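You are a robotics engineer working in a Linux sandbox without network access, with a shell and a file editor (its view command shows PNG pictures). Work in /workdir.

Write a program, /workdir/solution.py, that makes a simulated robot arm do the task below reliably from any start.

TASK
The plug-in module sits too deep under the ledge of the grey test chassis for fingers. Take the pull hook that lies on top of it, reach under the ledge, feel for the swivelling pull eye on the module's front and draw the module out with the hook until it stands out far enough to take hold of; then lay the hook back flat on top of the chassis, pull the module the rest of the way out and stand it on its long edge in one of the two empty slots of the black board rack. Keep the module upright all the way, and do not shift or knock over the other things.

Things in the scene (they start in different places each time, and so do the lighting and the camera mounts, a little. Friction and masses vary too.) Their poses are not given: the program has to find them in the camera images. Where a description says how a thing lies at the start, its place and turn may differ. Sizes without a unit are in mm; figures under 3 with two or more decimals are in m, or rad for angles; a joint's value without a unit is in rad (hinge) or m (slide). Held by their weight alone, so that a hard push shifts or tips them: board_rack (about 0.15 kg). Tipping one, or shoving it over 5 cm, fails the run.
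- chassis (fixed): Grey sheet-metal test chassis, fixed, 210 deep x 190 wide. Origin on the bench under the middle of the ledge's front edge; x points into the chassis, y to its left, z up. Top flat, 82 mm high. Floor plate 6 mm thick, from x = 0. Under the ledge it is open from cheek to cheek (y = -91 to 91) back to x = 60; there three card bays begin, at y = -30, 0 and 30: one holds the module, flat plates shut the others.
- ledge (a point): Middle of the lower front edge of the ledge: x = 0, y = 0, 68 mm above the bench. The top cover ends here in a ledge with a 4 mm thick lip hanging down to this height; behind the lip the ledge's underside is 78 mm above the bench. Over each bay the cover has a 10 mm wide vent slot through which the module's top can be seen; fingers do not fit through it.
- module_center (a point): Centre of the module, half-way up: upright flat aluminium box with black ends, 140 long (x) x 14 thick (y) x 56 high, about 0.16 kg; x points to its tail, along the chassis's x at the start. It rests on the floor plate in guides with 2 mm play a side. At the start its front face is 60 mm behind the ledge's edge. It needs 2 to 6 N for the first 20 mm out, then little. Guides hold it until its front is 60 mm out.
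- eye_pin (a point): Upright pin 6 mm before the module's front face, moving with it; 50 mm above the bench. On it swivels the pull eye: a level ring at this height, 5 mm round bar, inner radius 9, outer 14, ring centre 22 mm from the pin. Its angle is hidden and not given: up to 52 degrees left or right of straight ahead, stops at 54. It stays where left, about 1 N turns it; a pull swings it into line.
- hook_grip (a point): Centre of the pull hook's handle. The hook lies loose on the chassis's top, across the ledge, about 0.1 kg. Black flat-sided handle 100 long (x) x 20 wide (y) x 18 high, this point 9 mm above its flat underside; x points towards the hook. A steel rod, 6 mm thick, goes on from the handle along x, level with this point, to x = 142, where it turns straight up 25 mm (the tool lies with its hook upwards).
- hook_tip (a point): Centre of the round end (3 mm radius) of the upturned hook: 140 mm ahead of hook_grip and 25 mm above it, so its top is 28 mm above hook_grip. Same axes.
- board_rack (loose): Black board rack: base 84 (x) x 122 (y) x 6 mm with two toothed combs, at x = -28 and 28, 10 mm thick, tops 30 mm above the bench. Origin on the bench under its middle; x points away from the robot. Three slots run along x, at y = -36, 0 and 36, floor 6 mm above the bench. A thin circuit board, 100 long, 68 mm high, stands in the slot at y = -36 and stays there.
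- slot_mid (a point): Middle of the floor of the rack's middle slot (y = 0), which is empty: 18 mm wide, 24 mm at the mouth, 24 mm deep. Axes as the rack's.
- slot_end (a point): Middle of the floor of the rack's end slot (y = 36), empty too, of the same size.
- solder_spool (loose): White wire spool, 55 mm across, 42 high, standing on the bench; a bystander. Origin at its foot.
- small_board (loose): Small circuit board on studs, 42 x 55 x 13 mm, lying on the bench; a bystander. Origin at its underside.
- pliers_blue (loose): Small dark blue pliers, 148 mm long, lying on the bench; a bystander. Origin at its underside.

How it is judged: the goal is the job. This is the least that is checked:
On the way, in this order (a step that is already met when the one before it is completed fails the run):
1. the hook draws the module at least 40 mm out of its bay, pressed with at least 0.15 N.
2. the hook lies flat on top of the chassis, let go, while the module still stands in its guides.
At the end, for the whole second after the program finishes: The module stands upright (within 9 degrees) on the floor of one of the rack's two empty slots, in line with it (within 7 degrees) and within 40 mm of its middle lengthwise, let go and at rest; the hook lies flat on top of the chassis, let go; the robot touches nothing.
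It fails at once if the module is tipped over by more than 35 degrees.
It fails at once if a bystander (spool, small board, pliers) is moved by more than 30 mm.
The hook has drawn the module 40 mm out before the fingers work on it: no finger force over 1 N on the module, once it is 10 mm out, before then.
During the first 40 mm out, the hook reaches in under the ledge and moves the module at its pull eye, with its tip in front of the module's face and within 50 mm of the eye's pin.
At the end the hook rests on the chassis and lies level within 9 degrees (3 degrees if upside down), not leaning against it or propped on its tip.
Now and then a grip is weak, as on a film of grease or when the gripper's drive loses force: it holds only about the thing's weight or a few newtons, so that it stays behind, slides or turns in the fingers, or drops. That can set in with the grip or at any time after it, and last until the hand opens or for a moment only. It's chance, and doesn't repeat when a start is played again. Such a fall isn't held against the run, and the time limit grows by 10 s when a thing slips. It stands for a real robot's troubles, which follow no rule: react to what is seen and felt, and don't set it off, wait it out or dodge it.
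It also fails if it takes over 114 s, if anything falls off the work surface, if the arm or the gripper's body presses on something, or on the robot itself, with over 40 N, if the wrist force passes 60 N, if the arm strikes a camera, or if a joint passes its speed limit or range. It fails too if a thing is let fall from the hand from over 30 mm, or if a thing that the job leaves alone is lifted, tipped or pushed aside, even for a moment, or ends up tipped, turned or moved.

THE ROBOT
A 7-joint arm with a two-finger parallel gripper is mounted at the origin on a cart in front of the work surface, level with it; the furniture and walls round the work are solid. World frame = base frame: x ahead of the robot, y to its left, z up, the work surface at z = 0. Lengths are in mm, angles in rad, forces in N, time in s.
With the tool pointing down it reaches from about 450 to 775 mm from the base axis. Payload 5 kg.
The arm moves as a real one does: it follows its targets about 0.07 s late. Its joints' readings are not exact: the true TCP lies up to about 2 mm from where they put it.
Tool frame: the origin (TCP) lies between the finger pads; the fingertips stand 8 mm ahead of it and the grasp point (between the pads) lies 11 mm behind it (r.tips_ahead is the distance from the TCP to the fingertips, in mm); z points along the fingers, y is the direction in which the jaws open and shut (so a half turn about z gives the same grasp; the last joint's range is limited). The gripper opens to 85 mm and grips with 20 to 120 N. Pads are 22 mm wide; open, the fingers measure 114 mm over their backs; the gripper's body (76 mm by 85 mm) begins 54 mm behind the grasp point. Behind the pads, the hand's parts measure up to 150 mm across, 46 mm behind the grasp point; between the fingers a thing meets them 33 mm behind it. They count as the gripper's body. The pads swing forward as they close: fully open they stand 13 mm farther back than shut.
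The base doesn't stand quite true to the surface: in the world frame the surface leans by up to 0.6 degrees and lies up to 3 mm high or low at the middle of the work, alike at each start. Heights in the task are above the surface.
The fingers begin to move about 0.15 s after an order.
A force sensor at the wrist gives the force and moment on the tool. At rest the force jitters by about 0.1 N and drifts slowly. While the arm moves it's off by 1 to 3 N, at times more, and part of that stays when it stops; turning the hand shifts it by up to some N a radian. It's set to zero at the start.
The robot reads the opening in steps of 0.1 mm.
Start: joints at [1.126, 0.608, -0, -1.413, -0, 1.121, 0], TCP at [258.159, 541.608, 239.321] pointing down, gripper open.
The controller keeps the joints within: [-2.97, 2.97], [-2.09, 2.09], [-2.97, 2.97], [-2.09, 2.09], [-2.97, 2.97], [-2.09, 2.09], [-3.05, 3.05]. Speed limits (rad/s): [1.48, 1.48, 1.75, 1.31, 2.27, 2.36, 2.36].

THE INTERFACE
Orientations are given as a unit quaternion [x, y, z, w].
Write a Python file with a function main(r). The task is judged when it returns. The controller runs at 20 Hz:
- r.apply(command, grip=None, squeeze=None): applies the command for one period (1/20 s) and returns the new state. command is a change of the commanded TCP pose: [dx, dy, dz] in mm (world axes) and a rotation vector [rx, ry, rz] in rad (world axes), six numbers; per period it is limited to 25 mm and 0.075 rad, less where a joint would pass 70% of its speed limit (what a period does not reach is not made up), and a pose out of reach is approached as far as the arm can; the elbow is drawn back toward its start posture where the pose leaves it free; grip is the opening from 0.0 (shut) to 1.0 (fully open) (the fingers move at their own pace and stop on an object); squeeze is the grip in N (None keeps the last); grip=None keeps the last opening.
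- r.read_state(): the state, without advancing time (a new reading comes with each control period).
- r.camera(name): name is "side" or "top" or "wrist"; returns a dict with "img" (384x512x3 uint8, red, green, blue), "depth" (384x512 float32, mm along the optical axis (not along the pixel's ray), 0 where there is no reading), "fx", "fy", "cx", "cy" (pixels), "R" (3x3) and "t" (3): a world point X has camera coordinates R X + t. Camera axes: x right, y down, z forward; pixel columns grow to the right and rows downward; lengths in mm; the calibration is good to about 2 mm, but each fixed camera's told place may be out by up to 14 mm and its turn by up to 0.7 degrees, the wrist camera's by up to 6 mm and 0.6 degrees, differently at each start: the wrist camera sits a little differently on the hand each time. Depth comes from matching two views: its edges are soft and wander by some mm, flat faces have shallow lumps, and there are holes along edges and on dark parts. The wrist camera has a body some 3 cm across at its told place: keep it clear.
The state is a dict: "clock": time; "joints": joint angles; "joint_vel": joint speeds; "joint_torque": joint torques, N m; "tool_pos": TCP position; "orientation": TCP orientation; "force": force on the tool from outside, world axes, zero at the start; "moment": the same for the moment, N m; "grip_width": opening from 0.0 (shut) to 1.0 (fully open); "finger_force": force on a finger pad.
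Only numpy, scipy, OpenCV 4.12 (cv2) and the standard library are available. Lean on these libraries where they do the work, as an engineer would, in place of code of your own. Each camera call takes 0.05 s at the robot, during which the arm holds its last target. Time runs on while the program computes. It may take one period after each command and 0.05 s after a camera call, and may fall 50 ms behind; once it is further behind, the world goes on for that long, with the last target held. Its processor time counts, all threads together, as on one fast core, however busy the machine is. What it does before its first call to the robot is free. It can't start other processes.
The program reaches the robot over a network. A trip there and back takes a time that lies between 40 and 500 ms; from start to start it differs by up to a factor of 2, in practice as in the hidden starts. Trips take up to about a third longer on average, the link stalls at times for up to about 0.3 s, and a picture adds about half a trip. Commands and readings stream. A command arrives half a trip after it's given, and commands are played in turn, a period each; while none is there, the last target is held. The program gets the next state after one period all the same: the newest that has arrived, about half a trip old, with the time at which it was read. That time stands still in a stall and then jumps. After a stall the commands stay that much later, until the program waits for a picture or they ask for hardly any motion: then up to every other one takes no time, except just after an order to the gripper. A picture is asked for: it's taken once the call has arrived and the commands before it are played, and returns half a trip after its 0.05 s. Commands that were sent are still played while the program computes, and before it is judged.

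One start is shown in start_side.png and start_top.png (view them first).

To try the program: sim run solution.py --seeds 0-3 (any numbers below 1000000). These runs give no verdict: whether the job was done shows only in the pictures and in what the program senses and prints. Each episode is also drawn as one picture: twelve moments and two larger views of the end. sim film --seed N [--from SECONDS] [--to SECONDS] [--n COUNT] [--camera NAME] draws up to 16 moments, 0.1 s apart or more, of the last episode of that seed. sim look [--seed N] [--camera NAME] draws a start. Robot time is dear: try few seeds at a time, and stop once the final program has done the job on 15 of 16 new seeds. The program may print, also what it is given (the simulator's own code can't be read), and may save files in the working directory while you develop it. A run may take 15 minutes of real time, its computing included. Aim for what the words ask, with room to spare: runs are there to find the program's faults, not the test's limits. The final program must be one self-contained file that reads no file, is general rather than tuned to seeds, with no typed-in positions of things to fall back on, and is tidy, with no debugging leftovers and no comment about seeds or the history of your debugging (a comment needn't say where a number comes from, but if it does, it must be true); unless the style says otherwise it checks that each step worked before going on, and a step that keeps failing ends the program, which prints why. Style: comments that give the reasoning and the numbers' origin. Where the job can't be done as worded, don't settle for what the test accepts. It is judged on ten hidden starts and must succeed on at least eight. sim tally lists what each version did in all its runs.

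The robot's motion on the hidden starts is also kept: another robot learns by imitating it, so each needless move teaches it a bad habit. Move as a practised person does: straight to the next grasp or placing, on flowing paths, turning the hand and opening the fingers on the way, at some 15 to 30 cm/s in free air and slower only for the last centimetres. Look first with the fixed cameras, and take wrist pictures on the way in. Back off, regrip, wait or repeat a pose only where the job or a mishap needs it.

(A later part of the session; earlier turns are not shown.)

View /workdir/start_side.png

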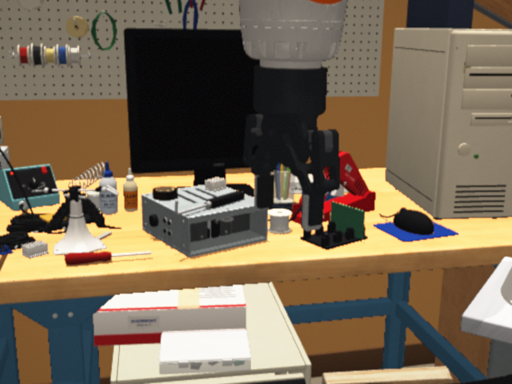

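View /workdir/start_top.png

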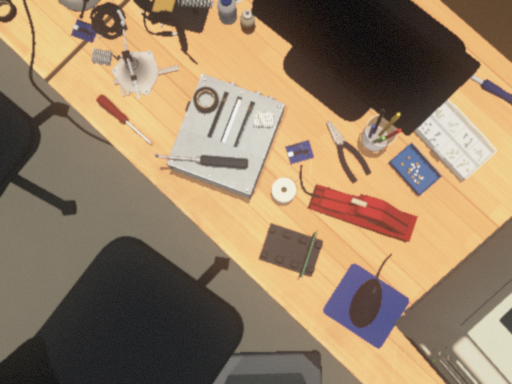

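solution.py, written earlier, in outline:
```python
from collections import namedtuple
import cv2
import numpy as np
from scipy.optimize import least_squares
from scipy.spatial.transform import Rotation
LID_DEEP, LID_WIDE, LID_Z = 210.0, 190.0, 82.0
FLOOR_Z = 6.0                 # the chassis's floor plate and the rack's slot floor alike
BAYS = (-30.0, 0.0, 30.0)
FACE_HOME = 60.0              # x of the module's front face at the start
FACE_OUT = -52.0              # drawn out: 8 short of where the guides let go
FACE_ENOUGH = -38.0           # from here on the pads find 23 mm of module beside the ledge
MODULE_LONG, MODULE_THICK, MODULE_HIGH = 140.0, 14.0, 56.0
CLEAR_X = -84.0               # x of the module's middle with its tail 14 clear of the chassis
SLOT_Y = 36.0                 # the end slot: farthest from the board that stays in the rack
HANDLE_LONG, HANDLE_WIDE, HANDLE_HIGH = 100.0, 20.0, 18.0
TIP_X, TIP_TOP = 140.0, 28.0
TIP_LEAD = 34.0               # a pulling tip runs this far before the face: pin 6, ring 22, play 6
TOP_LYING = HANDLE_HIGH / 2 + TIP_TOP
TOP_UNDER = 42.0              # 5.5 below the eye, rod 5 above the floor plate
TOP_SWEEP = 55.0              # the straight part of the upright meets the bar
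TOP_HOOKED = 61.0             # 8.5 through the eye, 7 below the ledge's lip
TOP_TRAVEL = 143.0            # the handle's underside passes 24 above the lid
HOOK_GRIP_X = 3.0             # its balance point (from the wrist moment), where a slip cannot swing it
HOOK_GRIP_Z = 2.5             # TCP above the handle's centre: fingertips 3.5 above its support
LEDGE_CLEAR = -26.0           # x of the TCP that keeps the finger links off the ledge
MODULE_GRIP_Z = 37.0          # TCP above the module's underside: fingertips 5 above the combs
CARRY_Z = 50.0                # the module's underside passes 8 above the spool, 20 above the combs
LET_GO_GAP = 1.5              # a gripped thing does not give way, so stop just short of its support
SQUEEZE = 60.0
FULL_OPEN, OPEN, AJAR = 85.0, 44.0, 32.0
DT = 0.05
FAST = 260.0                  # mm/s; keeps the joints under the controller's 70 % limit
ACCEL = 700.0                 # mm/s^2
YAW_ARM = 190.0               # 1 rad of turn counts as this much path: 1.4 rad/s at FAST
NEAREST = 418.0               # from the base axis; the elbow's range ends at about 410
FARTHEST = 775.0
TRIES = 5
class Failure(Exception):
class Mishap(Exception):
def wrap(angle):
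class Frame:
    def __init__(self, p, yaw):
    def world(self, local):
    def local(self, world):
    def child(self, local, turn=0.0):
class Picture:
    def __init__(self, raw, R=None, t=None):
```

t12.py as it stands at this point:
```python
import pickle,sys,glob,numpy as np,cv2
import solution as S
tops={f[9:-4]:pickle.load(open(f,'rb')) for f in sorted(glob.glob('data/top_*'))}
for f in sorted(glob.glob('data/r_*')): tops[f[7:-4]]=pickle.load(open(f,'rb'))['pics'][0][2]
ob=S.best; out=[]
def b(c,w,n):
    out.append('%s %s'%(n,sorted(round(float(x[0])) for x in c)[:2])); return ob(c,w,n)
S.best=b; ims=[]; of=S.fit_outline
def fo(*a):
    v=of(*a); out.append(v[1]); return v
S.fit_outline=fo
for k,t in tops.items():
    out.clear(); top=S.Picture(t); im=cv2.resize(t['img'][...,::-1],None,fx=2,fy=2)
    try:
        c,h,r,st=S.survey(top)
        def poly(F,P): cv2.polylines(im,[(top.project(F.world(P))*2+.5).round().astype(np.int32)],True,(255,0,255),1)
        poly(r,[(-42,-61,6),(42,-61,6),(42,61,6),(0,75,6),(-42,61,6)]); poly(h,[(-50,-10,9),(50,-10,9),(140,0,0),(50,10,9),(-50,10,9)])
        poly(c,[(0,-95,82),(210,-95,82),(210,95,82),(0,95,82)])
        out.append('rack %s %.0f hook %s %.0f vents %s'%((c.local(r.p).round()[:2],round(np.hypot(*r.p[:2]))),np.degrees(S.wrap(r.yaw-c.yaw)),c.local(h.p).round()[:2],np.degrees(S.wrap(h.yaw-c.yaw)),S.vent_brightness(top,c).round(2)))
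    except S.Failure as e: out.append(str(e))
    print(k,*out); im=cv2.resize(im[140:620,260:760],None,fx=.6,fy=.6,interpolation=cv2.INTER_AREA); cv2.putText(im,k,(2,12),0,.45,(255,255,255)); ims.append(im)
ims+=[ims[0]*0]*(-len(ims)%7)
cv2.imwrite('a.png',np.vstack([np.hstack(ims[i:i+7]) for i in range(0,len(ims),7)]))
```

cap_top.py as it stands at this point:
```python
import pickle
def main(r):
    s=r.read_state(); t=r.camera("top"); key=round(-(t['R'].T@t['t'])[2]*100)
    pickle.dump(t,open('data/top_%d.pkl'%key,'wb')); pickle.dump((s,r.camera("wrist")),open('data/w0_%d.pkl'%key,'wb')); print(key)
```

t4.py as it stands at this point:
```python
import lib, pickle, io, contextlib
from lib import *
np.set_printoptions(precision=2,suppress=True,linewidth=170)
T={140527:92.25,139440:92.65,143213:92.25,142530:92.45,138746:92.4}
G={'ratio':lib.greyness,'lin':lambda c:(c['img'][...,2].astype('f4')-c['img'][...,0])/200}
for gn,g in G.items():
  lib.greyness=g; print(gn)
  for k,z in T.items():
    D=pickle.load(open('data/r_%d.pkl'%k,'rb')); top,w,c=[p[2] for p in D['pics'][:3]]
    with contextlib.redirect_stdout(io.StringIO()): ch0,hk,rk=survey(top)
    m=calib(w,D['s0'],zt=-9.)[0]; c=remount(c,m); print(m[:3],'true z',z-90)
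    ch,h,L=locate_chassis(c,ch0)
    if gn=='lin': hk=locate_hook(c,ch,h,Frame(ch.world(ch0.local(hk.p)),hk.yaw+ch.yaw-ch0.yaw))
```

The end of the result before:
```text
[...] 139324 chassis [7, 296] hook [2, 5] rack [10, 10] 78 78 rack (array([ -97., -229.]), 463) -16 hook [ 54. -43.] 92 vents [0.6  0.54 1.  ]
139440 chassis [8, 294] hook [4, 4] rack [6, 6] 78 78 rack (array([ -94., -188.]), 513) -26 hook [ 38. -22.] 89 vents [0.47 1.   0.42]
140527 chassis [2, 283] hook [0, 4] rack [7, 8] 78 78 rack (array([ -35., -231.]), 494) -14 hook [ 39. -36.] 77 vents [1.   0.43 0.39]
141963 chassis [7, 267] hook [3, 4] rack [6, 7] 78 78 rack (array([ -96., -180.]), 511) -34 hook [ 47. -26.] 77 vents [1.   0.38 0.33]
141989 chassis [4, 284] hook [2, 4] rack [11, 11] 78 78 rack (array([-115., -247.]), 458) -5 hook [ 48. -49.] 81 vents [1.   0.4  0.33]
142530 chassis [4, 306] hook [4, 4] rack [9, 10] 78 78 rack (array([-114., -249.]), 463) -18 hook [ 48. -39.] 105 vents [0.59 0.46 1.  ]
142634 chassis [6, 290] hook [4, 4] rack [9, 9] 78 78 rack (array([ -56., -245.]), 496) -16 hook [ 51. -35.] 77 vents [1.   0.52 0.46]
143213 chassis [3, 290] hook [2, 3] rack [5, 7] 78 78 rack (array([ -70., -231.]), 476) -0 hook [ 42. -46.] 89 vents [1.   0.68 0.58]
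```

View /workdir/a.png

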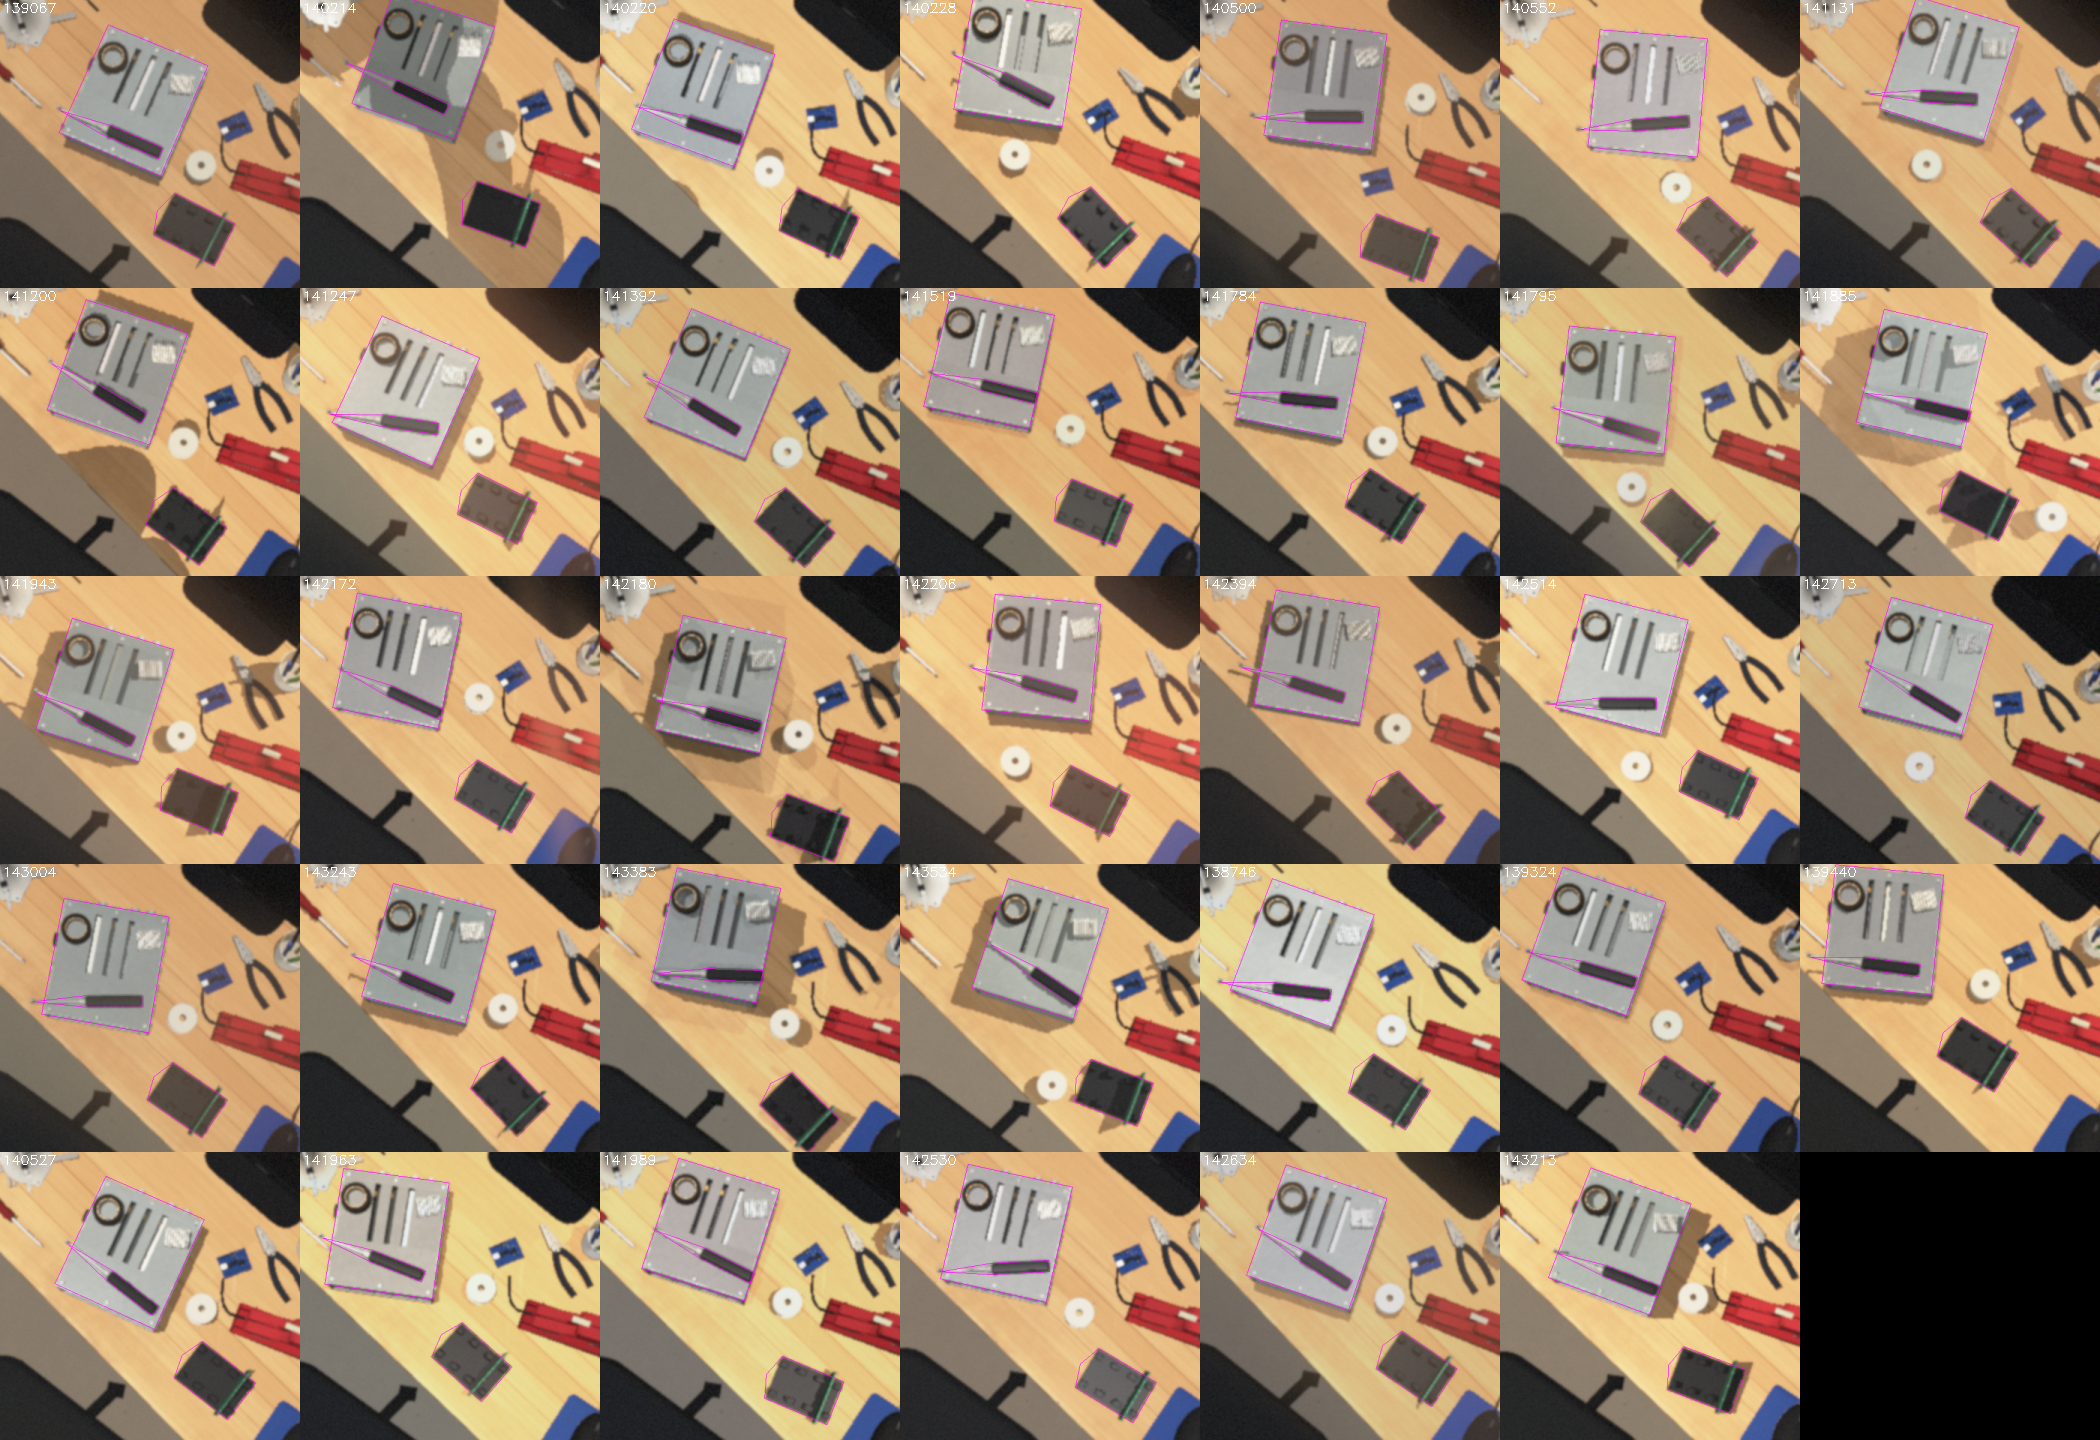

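```bash
cd /workdir && cat > t13.py <<'E'
import pickle,sys,glob,numpy as np,cv2
import solution as S
tops={f[9:-4]:pickle.load(open(f,'rb')) for f in sorted(glob.glob('data/top_*'))}
for f in sorted(glob.glob('data/r_*')): tops[f[7:-4]]=pickle.load(open(f,'rb'))['pics'][0][2]
ims=[]
for k,t in tops.items():
    top=S.Picture(t); c,h,r,st=S.survey(top)
    bay=S.BAYS[np.argmax(S.vent_brightness(top,c))]
    X,Y=np.meshgrid(np.arange(100,-300,-1.5),np.arange(140,-310,-1.5),indexing='ij')
    px=top.project(c.world(np.stack([X,Y,0*X+20],-1))).astype(np.float32)
    im=cv2.remap(t['img'][...,::-1].copy(),px[...,0],px[...,1],cv2.INTER_LINEAR)
    P=lambda x,y:(int((140-y)/1.5),int((100-x)/1.5))
    cv2.line(im,P(60,bay),P(-275,bay),(255,0,255)); cv2.line(im,P(0,-95),P(0,95),(255,0,0))
    cv2.putText(im,k,(2,12),0,.45,(255,255,255)); ims.append(im)
    cor=c.local(r.world(S.grid((-42,42),(-61,61),0))).reshape(-1,3); n=cor[np.abs(cor[:,1]).argmin()]
    L=c.local(st); L=L[(L[:,0]<-12)&(L[:,0]>-280)&(L[:,1]<100)&(L[:,1]>-200)]
    print(k,'chassis',c.p[:2].round(),round(np.degrees(c.yaw)),'bay',bay,'corner',n[:2].round())
ims+=[ims[0]*0]*(-len(ims)%7)
cv2.imwrite('a.png',np.vstack([np.hstack(ims[i:i+7]) for i in range(0,len(ims),7)]))
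E
python3 t13.py
```

View /workdir/a.png

```text
139067 chassis [626.  94.] -24 bay 0.0 corner [ -95. -122.]
140214 chassis [650. 121.] -20 bay 0.0 corner [-134. -154.]
140220 chassis [625. 131.] -20 bay 0.0 corner [ -76. -207.]
140228 chassis [641.  87.] -9 bay 30.0 corner [-158. -113.]
140500 chassis [626.  68.] -8 bay 0.0 corner [-188. -102.]
140552 chassis [616.  46.] -7 bay 0.0 corner [-128.  -72.]
141131 chassis [639.  84.] -17 bay 30.0 corner [-136. -133.]
141200 chassis [620. 130.] -18 bay 30.0 corner [-133. -133.]
141247 chassis [594. 107.] -23 bay -30.0 corner [ -56. -171.]
141392 chassis [618. 104.] -21 bay -30.0 corner [ -93. -153.]
141519 chassis [637. 113.] -13 bay 30.0 corner [-148. -173.]
141784 chassis [636. 110.] -11 bay -30.0 corner [-115. -121.]
141795 chassis [578.  93.] -5 bay 0.0 corner [-125.  -66.]
141885 chassis [617.  88.] -13 bay 0.0 corner [-118.  -84.]
141943 chassis [585. 116.] -17 bay 0.0 corner [ -70. -158.]
142172 chassis [613. 145.] -11 bay -30.0 corner [-116. -147.]
142180 chassis [585. 107.] -13 bay 0.0 corner [-138. -146.]
142206 chassis [641.  61.] -7 bay -30.0 corner [-155.  -42.]
142394 chassis [619. 120.] -10 bay -30.0 corner [-137. -132.]
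142514 chassis [600. 103.] -14 bay 30.0 corner [ -90. -155.]
142713 chassis [636.  96.] -14 bay 0.0 corner [-135. -142.]
143004 chassis [592. 113.] -12 bay 30.0 corner [-116. -114.]
143243 chassis [597. 118.] -14 bay 0.0 corner [-107. -134.]
143383 chassis [638. 101.] -13 bay 30.0 corner [-175. -137.]
143534 chassis [648. 100.] -18 bay 0.0 corner [-136. -141.]
138746 chassis [634. 141.] -22 bay 0.0 corner [ -97. -157.]
139324 chassis [629. 136.] -20 bay 30.0 corner [-121. -159.]
139440 chassis [628. 161.] -7 bay 0.0 corner [-104. -114.]
140527 chassis [617. 121.] -25 bay -30.0 corner [ -62. -162.]
141963 chassis [636. 138.] -10 bay -30.0 corner [ -97. -106.]
141989 chassis [643. 126.] -19 bay -30.0 corner [-152. -182.]
142530 chassis [622. 122.] -13 bay 30.0 corner [-135. -178.]
142634 chassis [610. 109.] -17 bay -30.0 corner [ -80. -175.]
143213 chassis [623. 121.] -22 bay -30.0 corner [-111. -169.]
```

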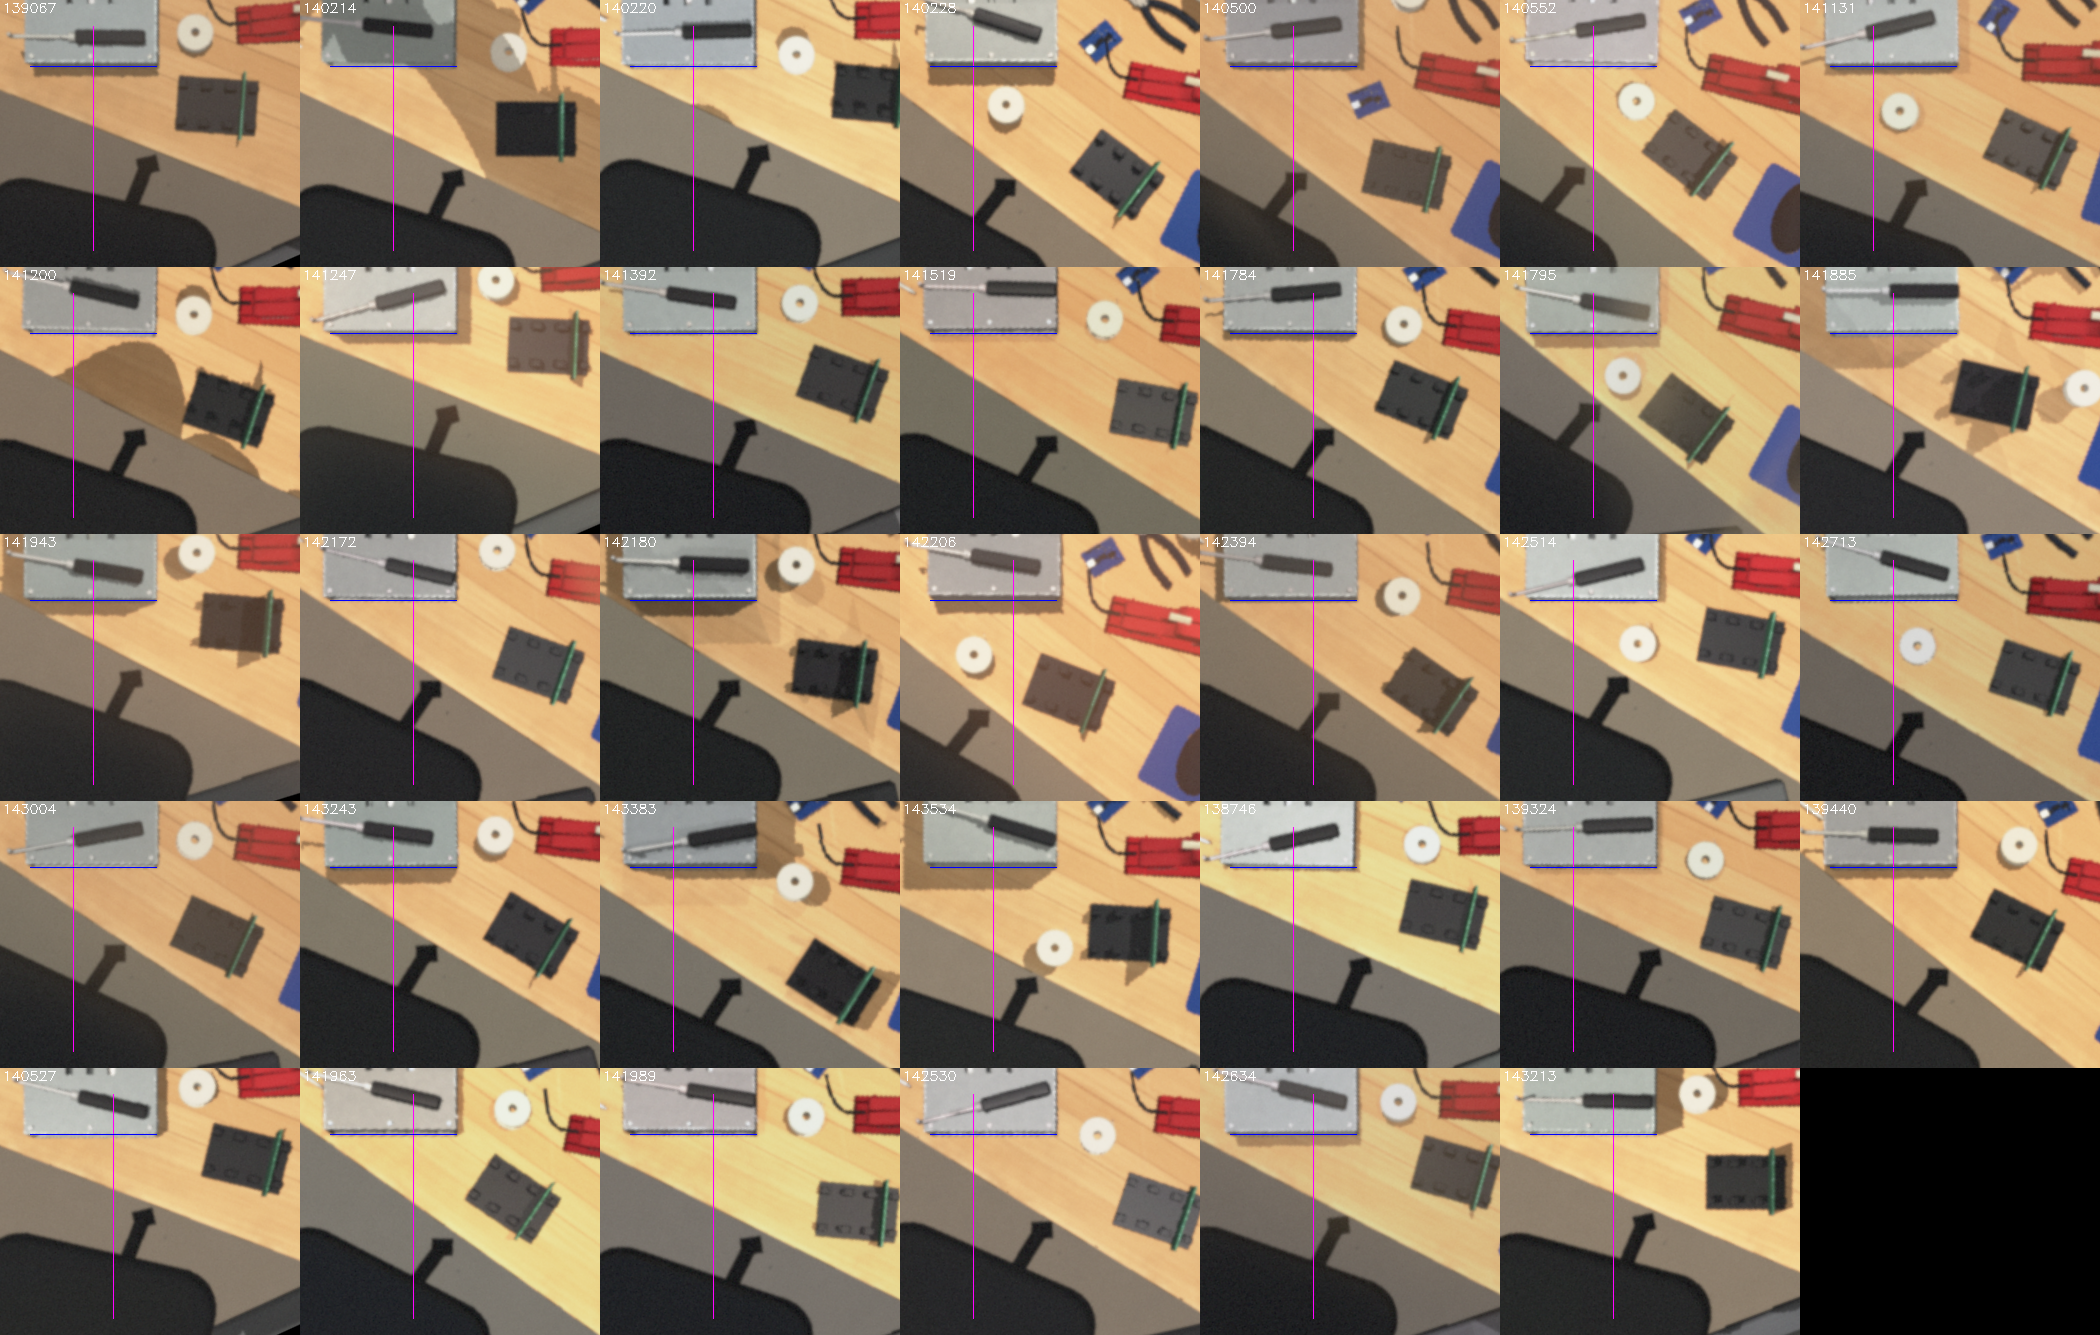

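```bash
cd /workdir && sim look --seed 300 --camera top; python3 -c "
import pickle,numpy as np,solution as S
from scipy.spatial.transform import Rotation
s,w=pickle.load(open('data/w0_139067.pkl','rb')); p=S.Picture(w).in_frame(Rotation.from_quat(s['orientation']).as_matrix(),s['tool_pos']); print(p.eye,p.R[2],p.f)"
```

```text
picture: /workdir/pics/look_1.png
[  83.17860372    1.25064445 -134.22054178] [-3.22585166e-01 -9.53688918e-05  9.46540438e-01] [408.85669492 408.85669492]
```

```bash
cd /workdir && mkdir -p looks; for s in $(seq 300 371); do f=$(sim look --seed $s --camera top | sed 's/picture: //'); cp $f looks/$s.png; done; python3 - <<'E'
import cv2,numpy as np
ims=[]
for s in range(300,372):
    im=cv2.imread('looks/%d.png'%s); im=cv2.resize(im,(512,384))[110:300,150:350].copy(); cv2.putText(im,str(s),(2,185),0,.45,(255,255,255)); ims.append(im)
cv2.imwrite('a.png',np.vstack([np.hstack(ims[i:i+9]) for i in range(0,72,9)]))
E
```

View /workdir/a.png

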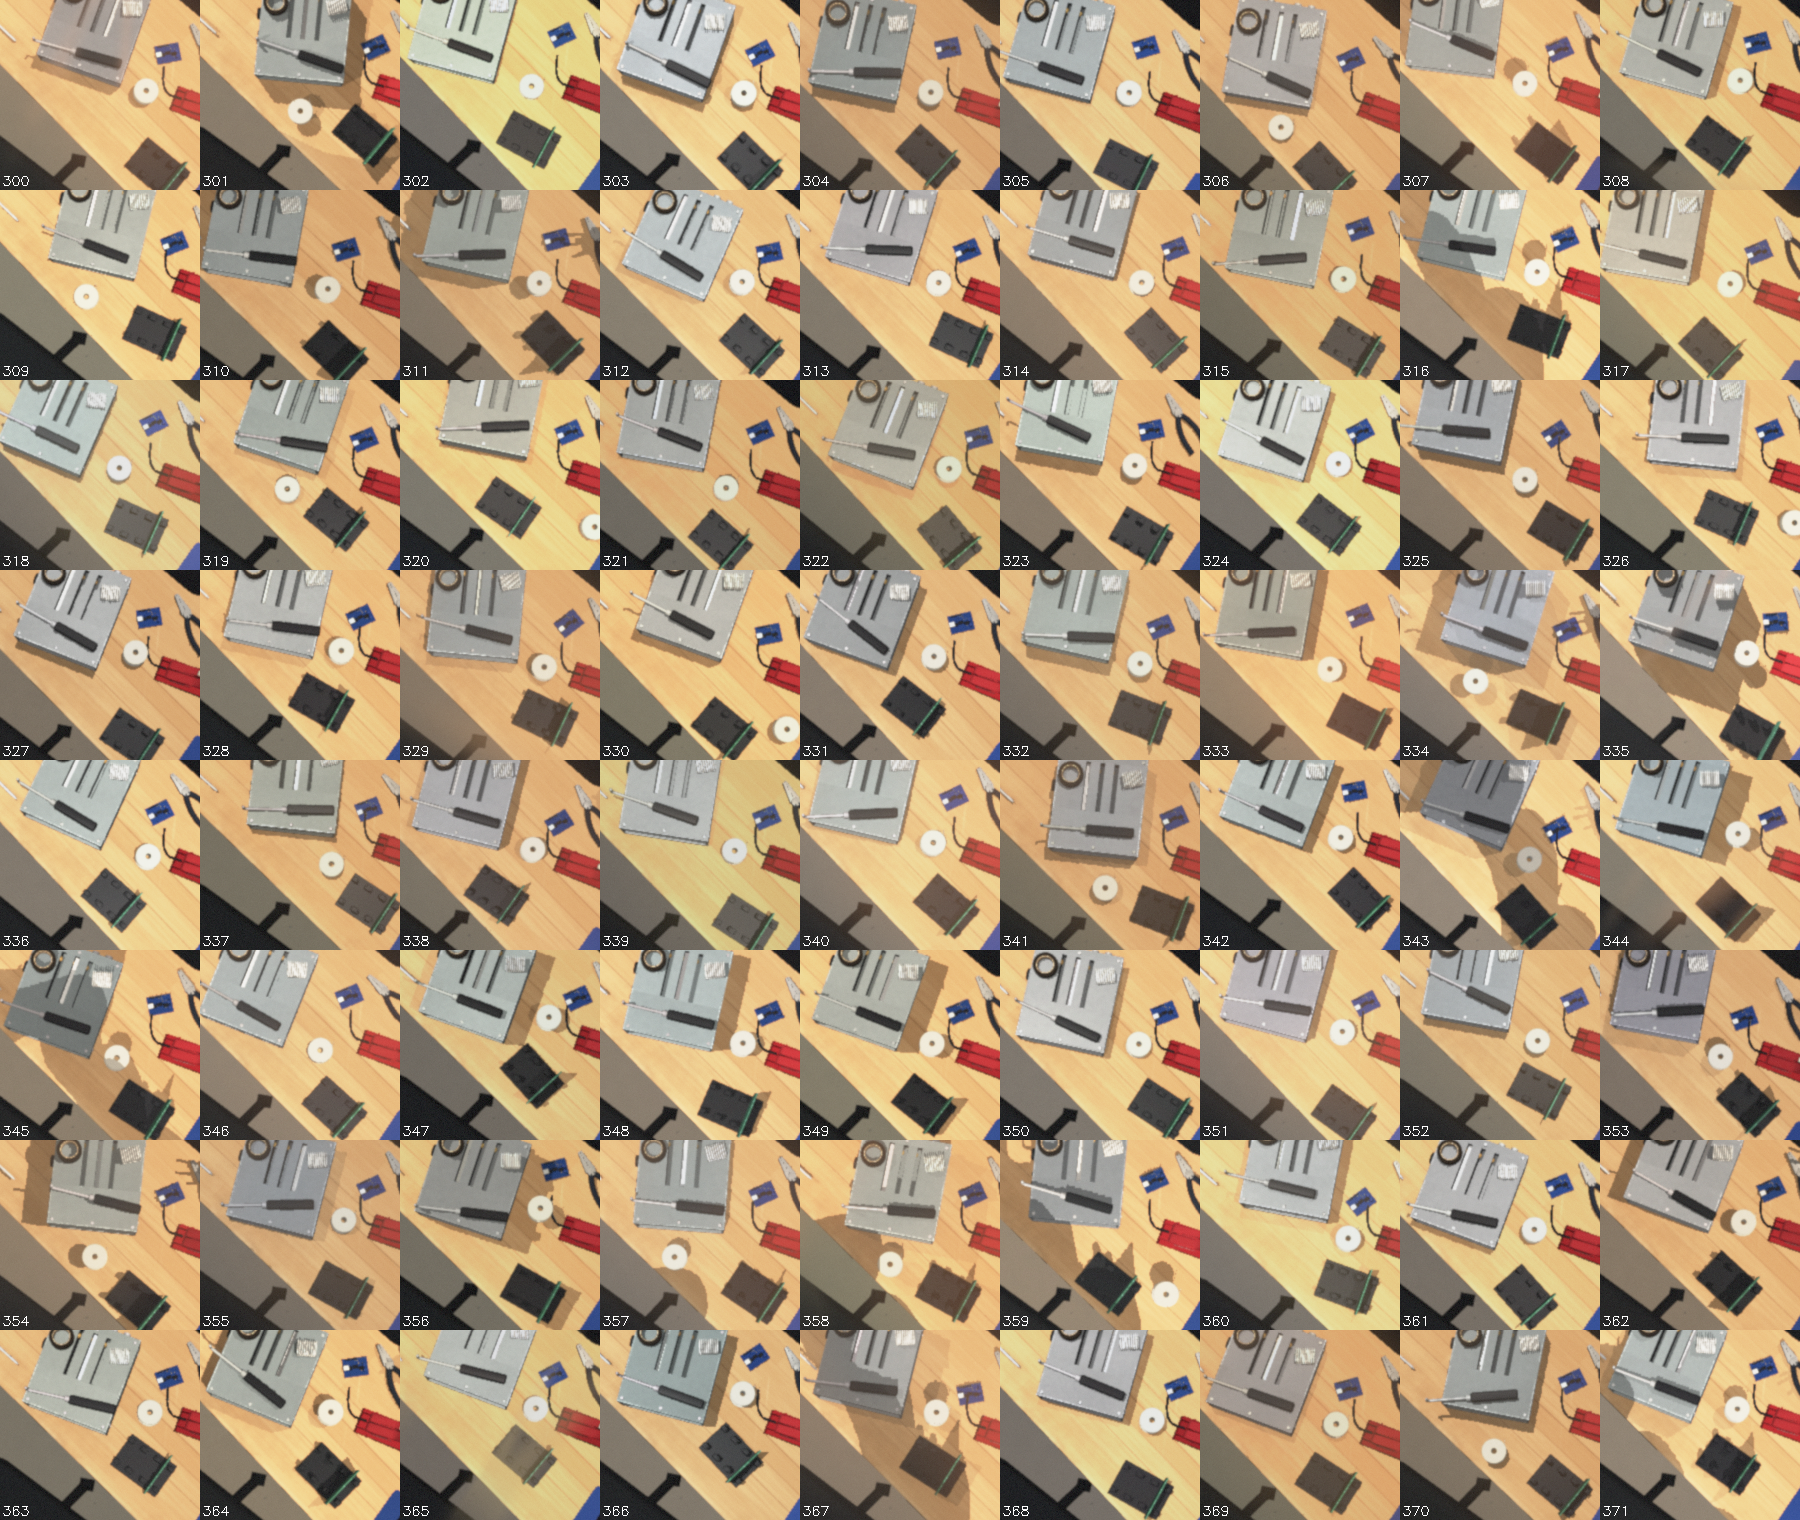

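```bash
cd /workdir && cat > cap_top.py <<'E'
import pickle
def main(r):
    t=r.camera("top"); key=round(-(t['R'].T@t['t'])[2]*100)
    pickle.dump(t,open('data/top_%d.pkl'%key,'wb')); print(key)
E
sim run cap_top.py --seeds 301,306,309,319,334,337,341,354,357,358,370,365,344,343,320,345 | grep -E "^seed|^    [0-9]" | sed 's/: ran.*//' | tr -d '\n' | tee keys.txt; echo
cat > keys.py <<'E'
import re
K=dict(zip([140527,139440,143213,142530,138746,141989,142634,139324,141963],range(9))); K[141247]=100
K.update(zip(map(int,"141392 142713 141784 141200 140220 140214 141943 142180 142514 139067 141519 141885 142394 141131 140552 140228 143243 142172 143383 141795 142206 143004 140500 143534".split()),range(200,224)))
K.update({int(k):int(s) for s,k in re.findall(r'seed (\d+)\s+(\d{6})',open('keys.txt').read())})
import pickle,os
def tops():
    for k,s in sorted(K.items(),key=lambda x:x[1]):
        f='data/top_%d.pkl'%k
        yield s,(pickle.load(open(f,'rb')) if os.path.exists(f) else pickle.load(open('data/r_%d.pkl'%k,'rb'))['pics'][0][2])
E
sed -i 's/^tops=.*/import keys; tops={str(s):t for s,t in keys.tops() if s>=300 or s in (201,208,213,214,215,219,220,222,223)}/; /^for f in sorted/d' t12.py t13.py; python3 t12.py; cp a.png b.png; python3 t13.py
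```

```text
seed 301    142649seed 306    141196seed 309    142158seed 319    140925seed 334    142840seed 337    143561seed 341    140554seed 354    142202seed 357    139388seed 358    140383seed 370    143056seed 365    142973seed 344    141125seed 343    141650seed 320    140195seed 345    140103
201 chassis [2, 198] hook [2, 3] rack [11, 11] 78 78 rack (array([-115., -213.]), 479) -18 hook [ 40. -35.] 75 vents [0.79 1.   0.75]
208 chassis [2, 287] hook [3, 4] rack [8, 9] 78 78 rack (array([ -61., -223.]), 499) -11 hook [ 36. -28.] 104 vents [0.61 0.55 1.  ]
213 chassis [1, 299] hook [6, 8] rack [12, 12] 78 78 rack (array([-123., -206.]), 467) -25 hook [ 51. -16.] 104 vents [0.54 0.56 1.  ]
214 chassis [8, 291] hook [4, 5] rack [11, 13] 76 78 rack (array([-132., -146.]), 476) -38 hook [ 50. -26.] 99 vents [0.52 1.   0.62]
215 chassis [2, 292] hook [8, 10] rack [10, 11] 78 78 rack (array([-162., -187.]), 459) -37 hook [ 49. -23.] 72 vents [0.69 0.7  1.  ]
219 chassis [4, 285] hook [6, 31] rack [11, 12] 78 78 rack (array([-128., -140.]), 439) -37 hook [ 34. -33.] 79 vents [0.55 1.   0.46]
220 chassis [4, 291] hook [9, 12] rack [3, 8] 78 78 rack (array([-138., -114.]), 491) -21 hook [ 46. -19.] 80 vents [1.   0.5  0.48]
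222 chassis [3, 270] hook [4, 6] rack [3, 6] 78 78 rack (array([-161., -170.]), 450) -13 hook [ 46. -24.] 98 vents [0.5  1.   0.48]
223 chassis [3, 279] hook [5, 6] rack [6, 6] 78 78 rack (array([ -97., -204.]), 495) -3 hook [ 43. -49.] 73 vents [0.69 1.   0.59]
301 chassis [3, 296] hook [3, 4] rack [7, 9] 78 78 rack (array([-105., -155.]), 494) -35 hook [ 38. -45.] 76 vents [0.77 1.   0.74]
306 chassis [4, 247] hook [3, 6] rack [8, 13] 78 78 rack (array([-130., -156.]), 448) -36 hook [ 37. -45.] 76 vents [0.64 1.   0.5 ]
309 chassis [1, 293] hook [3, 4] rack [7, 7] 78 78 rack (array([ -98., -167.]), 511) -10 hook [ 41. -22.] 83 vents [0.54 0.6  1.  ]
319 chassis [4, 276] hook [6, 6] rack [8, 9] 78 78 rack (array([ -76., -169.]), 501) -19 hook [ 42. -51.] 101 vents [0.65 0.62 1.  ]
320 chassis [3, 299] hook [5, 7] rack [4, 4] 78 78 rack (array([-107.,  -79.]), 514) -22 hook [ 52. -40.] 104 vents [0.63 0.64 1.  ]
334 chassis [4, 286] hook [4, 10] rack [5, 8] 78 78 rack (array([ -94., -154.]), 503) -6 hook [ 38. -36.] 87 vents [0.79 0.8  1.  ]
337 chassis [4, 269] hook [6, 8] rack [7, 9] 78 78 rack (array([-135., -189.]), 486) -26 hook [ 42. -39.] 97 vents [0.49 1.   0.43]
341 chassis [4, 286] hook [6, 9] rack [5, 7] 78 78 rack (array([-109., -163.]), 492) -15 hook [ 41. -31.] 92 vents [0.5 0.5 1. ]
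343 chassis [6, 297] hook [3, 3] rack [7, 10] 78 78 rack (array([-106., -207.]), 449) -24 hook [ 36. -48.] 97 vents [0.7  0.67 1.  ]
344 chassis [8, 306] hook [1, 3] rack [6, 10] 78 78 rack (array([ -86., -188.]), 493) -25 hook [ 36. -43.] 97 vents [0.71 0.65 1.  ]
345 chassis [3, 271] hook [2, 5] rack [12, 13] 78 78 rack (array([ -69., -238.]), 474) -14 hook [ 48. -30.] 90 vents [0.61 1.   0.45]
354 chassis [2, 283] hook [7, 7] rack [9, 10] 78 78 rack (array([-145., -114.]), 438) -34 hook [ 52. -47.] 82 vents [0.78 1.   0.78]
357 chassis [7, 283] hook [7, 7] rack [8, 13] 78 78 rack (array([-125., -173.]), 483) -30 hook [ 39. -43.] 88 vents [0.55 1.   0.54]
358 chassis [1, 299] hook [4, 9] rack [6, 7] 78 78 rack (array([-100., -147.]), 463) -18 hook [ 50. -38.] 95 vents [0.64 0.64 1.  ]
365 chassis [4, 279] hook [4, 4] rack [9, 13] 78 78 rack (array([ -82., -167.]), 525) -20 hook [ 46. -23.] 97 vents [1.   0.81 0.8 ]
370 chassis [4, 299] hook [9, 10] rack [9, 10] 78 78 rack (array([-122., -191.]), 447) -28 hook [ 34. -16.] 105 vents [0.57 0.54 1.  ]
201 chassis [636.  96.] -14 bay 0.0 corner [-135. -142.]
208 chassis [600. 103.] -14 bay 30.0 corner [ -90. -155.]
213 chassis [639.  84.] -17 bay 30.0 corner [-136. -133.]
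214 chassis [616.  46.] -7 bay 0.0 corner [-128.  -72.]
215 chassis [641.  87.] -9 bay 30.0 corner [-158. -113.]
219 chassis [578.  93.] -5 bay 0.0 corner [-125.  -66.]
220 chassis [641.  61.] -7 bay -30.0 corner [-155.  -42.]
222 chassis [626.  68.] -8 bay 0.0 corner [-188. -102.]
223 chassis [648. 100.] -18 bay 0.0 corner [-136. -141.]
301 chassis [604.  40.] -6 bay 0.0 corner [-104.  -81.]
306 chassis [600. 102.] -9 bay 0.0 corner [-128.  -82.]
309 chassis [637.  63.] -13 bay 30.0 corner [-128. -100.]
319 chassis [630.  94.] -20 bay 30.0 corner [-96. -97.]
320 chassis [636.  75.] -13 bay 30.0 corner [-122.   -7.]
334 chassis [638.  75.] -18 bay 30.0 corner [-129.  -89.]
337 chassis [636.  70.] -8 bay 0.0 corner [-146. -116.]
341 chassis [615.  65.] -8 bay 30.0 corner [-134.  -93.]
343 chassis [628. 125.] -24 bay 30.0 corner [-119. -134.]
344 chassis [634. 139.] -19 bay 30.0 corner [ -98. -115.]
345 chassis [614. 140.] -19 bay 0.0 corner [ -96. -168.]
354 chassis [594.  58.] -6 bay 0.0 corner [-146.  -40.]
357 chassis [612.  47.] -6 bay 0.0 corner [-131.  -99.]
358 chassis [586.  66.] -12 bay 30.0 corner [-120.  -76.]
365 chassis [658.  86.] -20 bay -30.0 corner [-101.  -95.]
370 chassis [601.  85.] -13 bay 30.0 corner [-130. -118.]
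```

View /workdir/a.png

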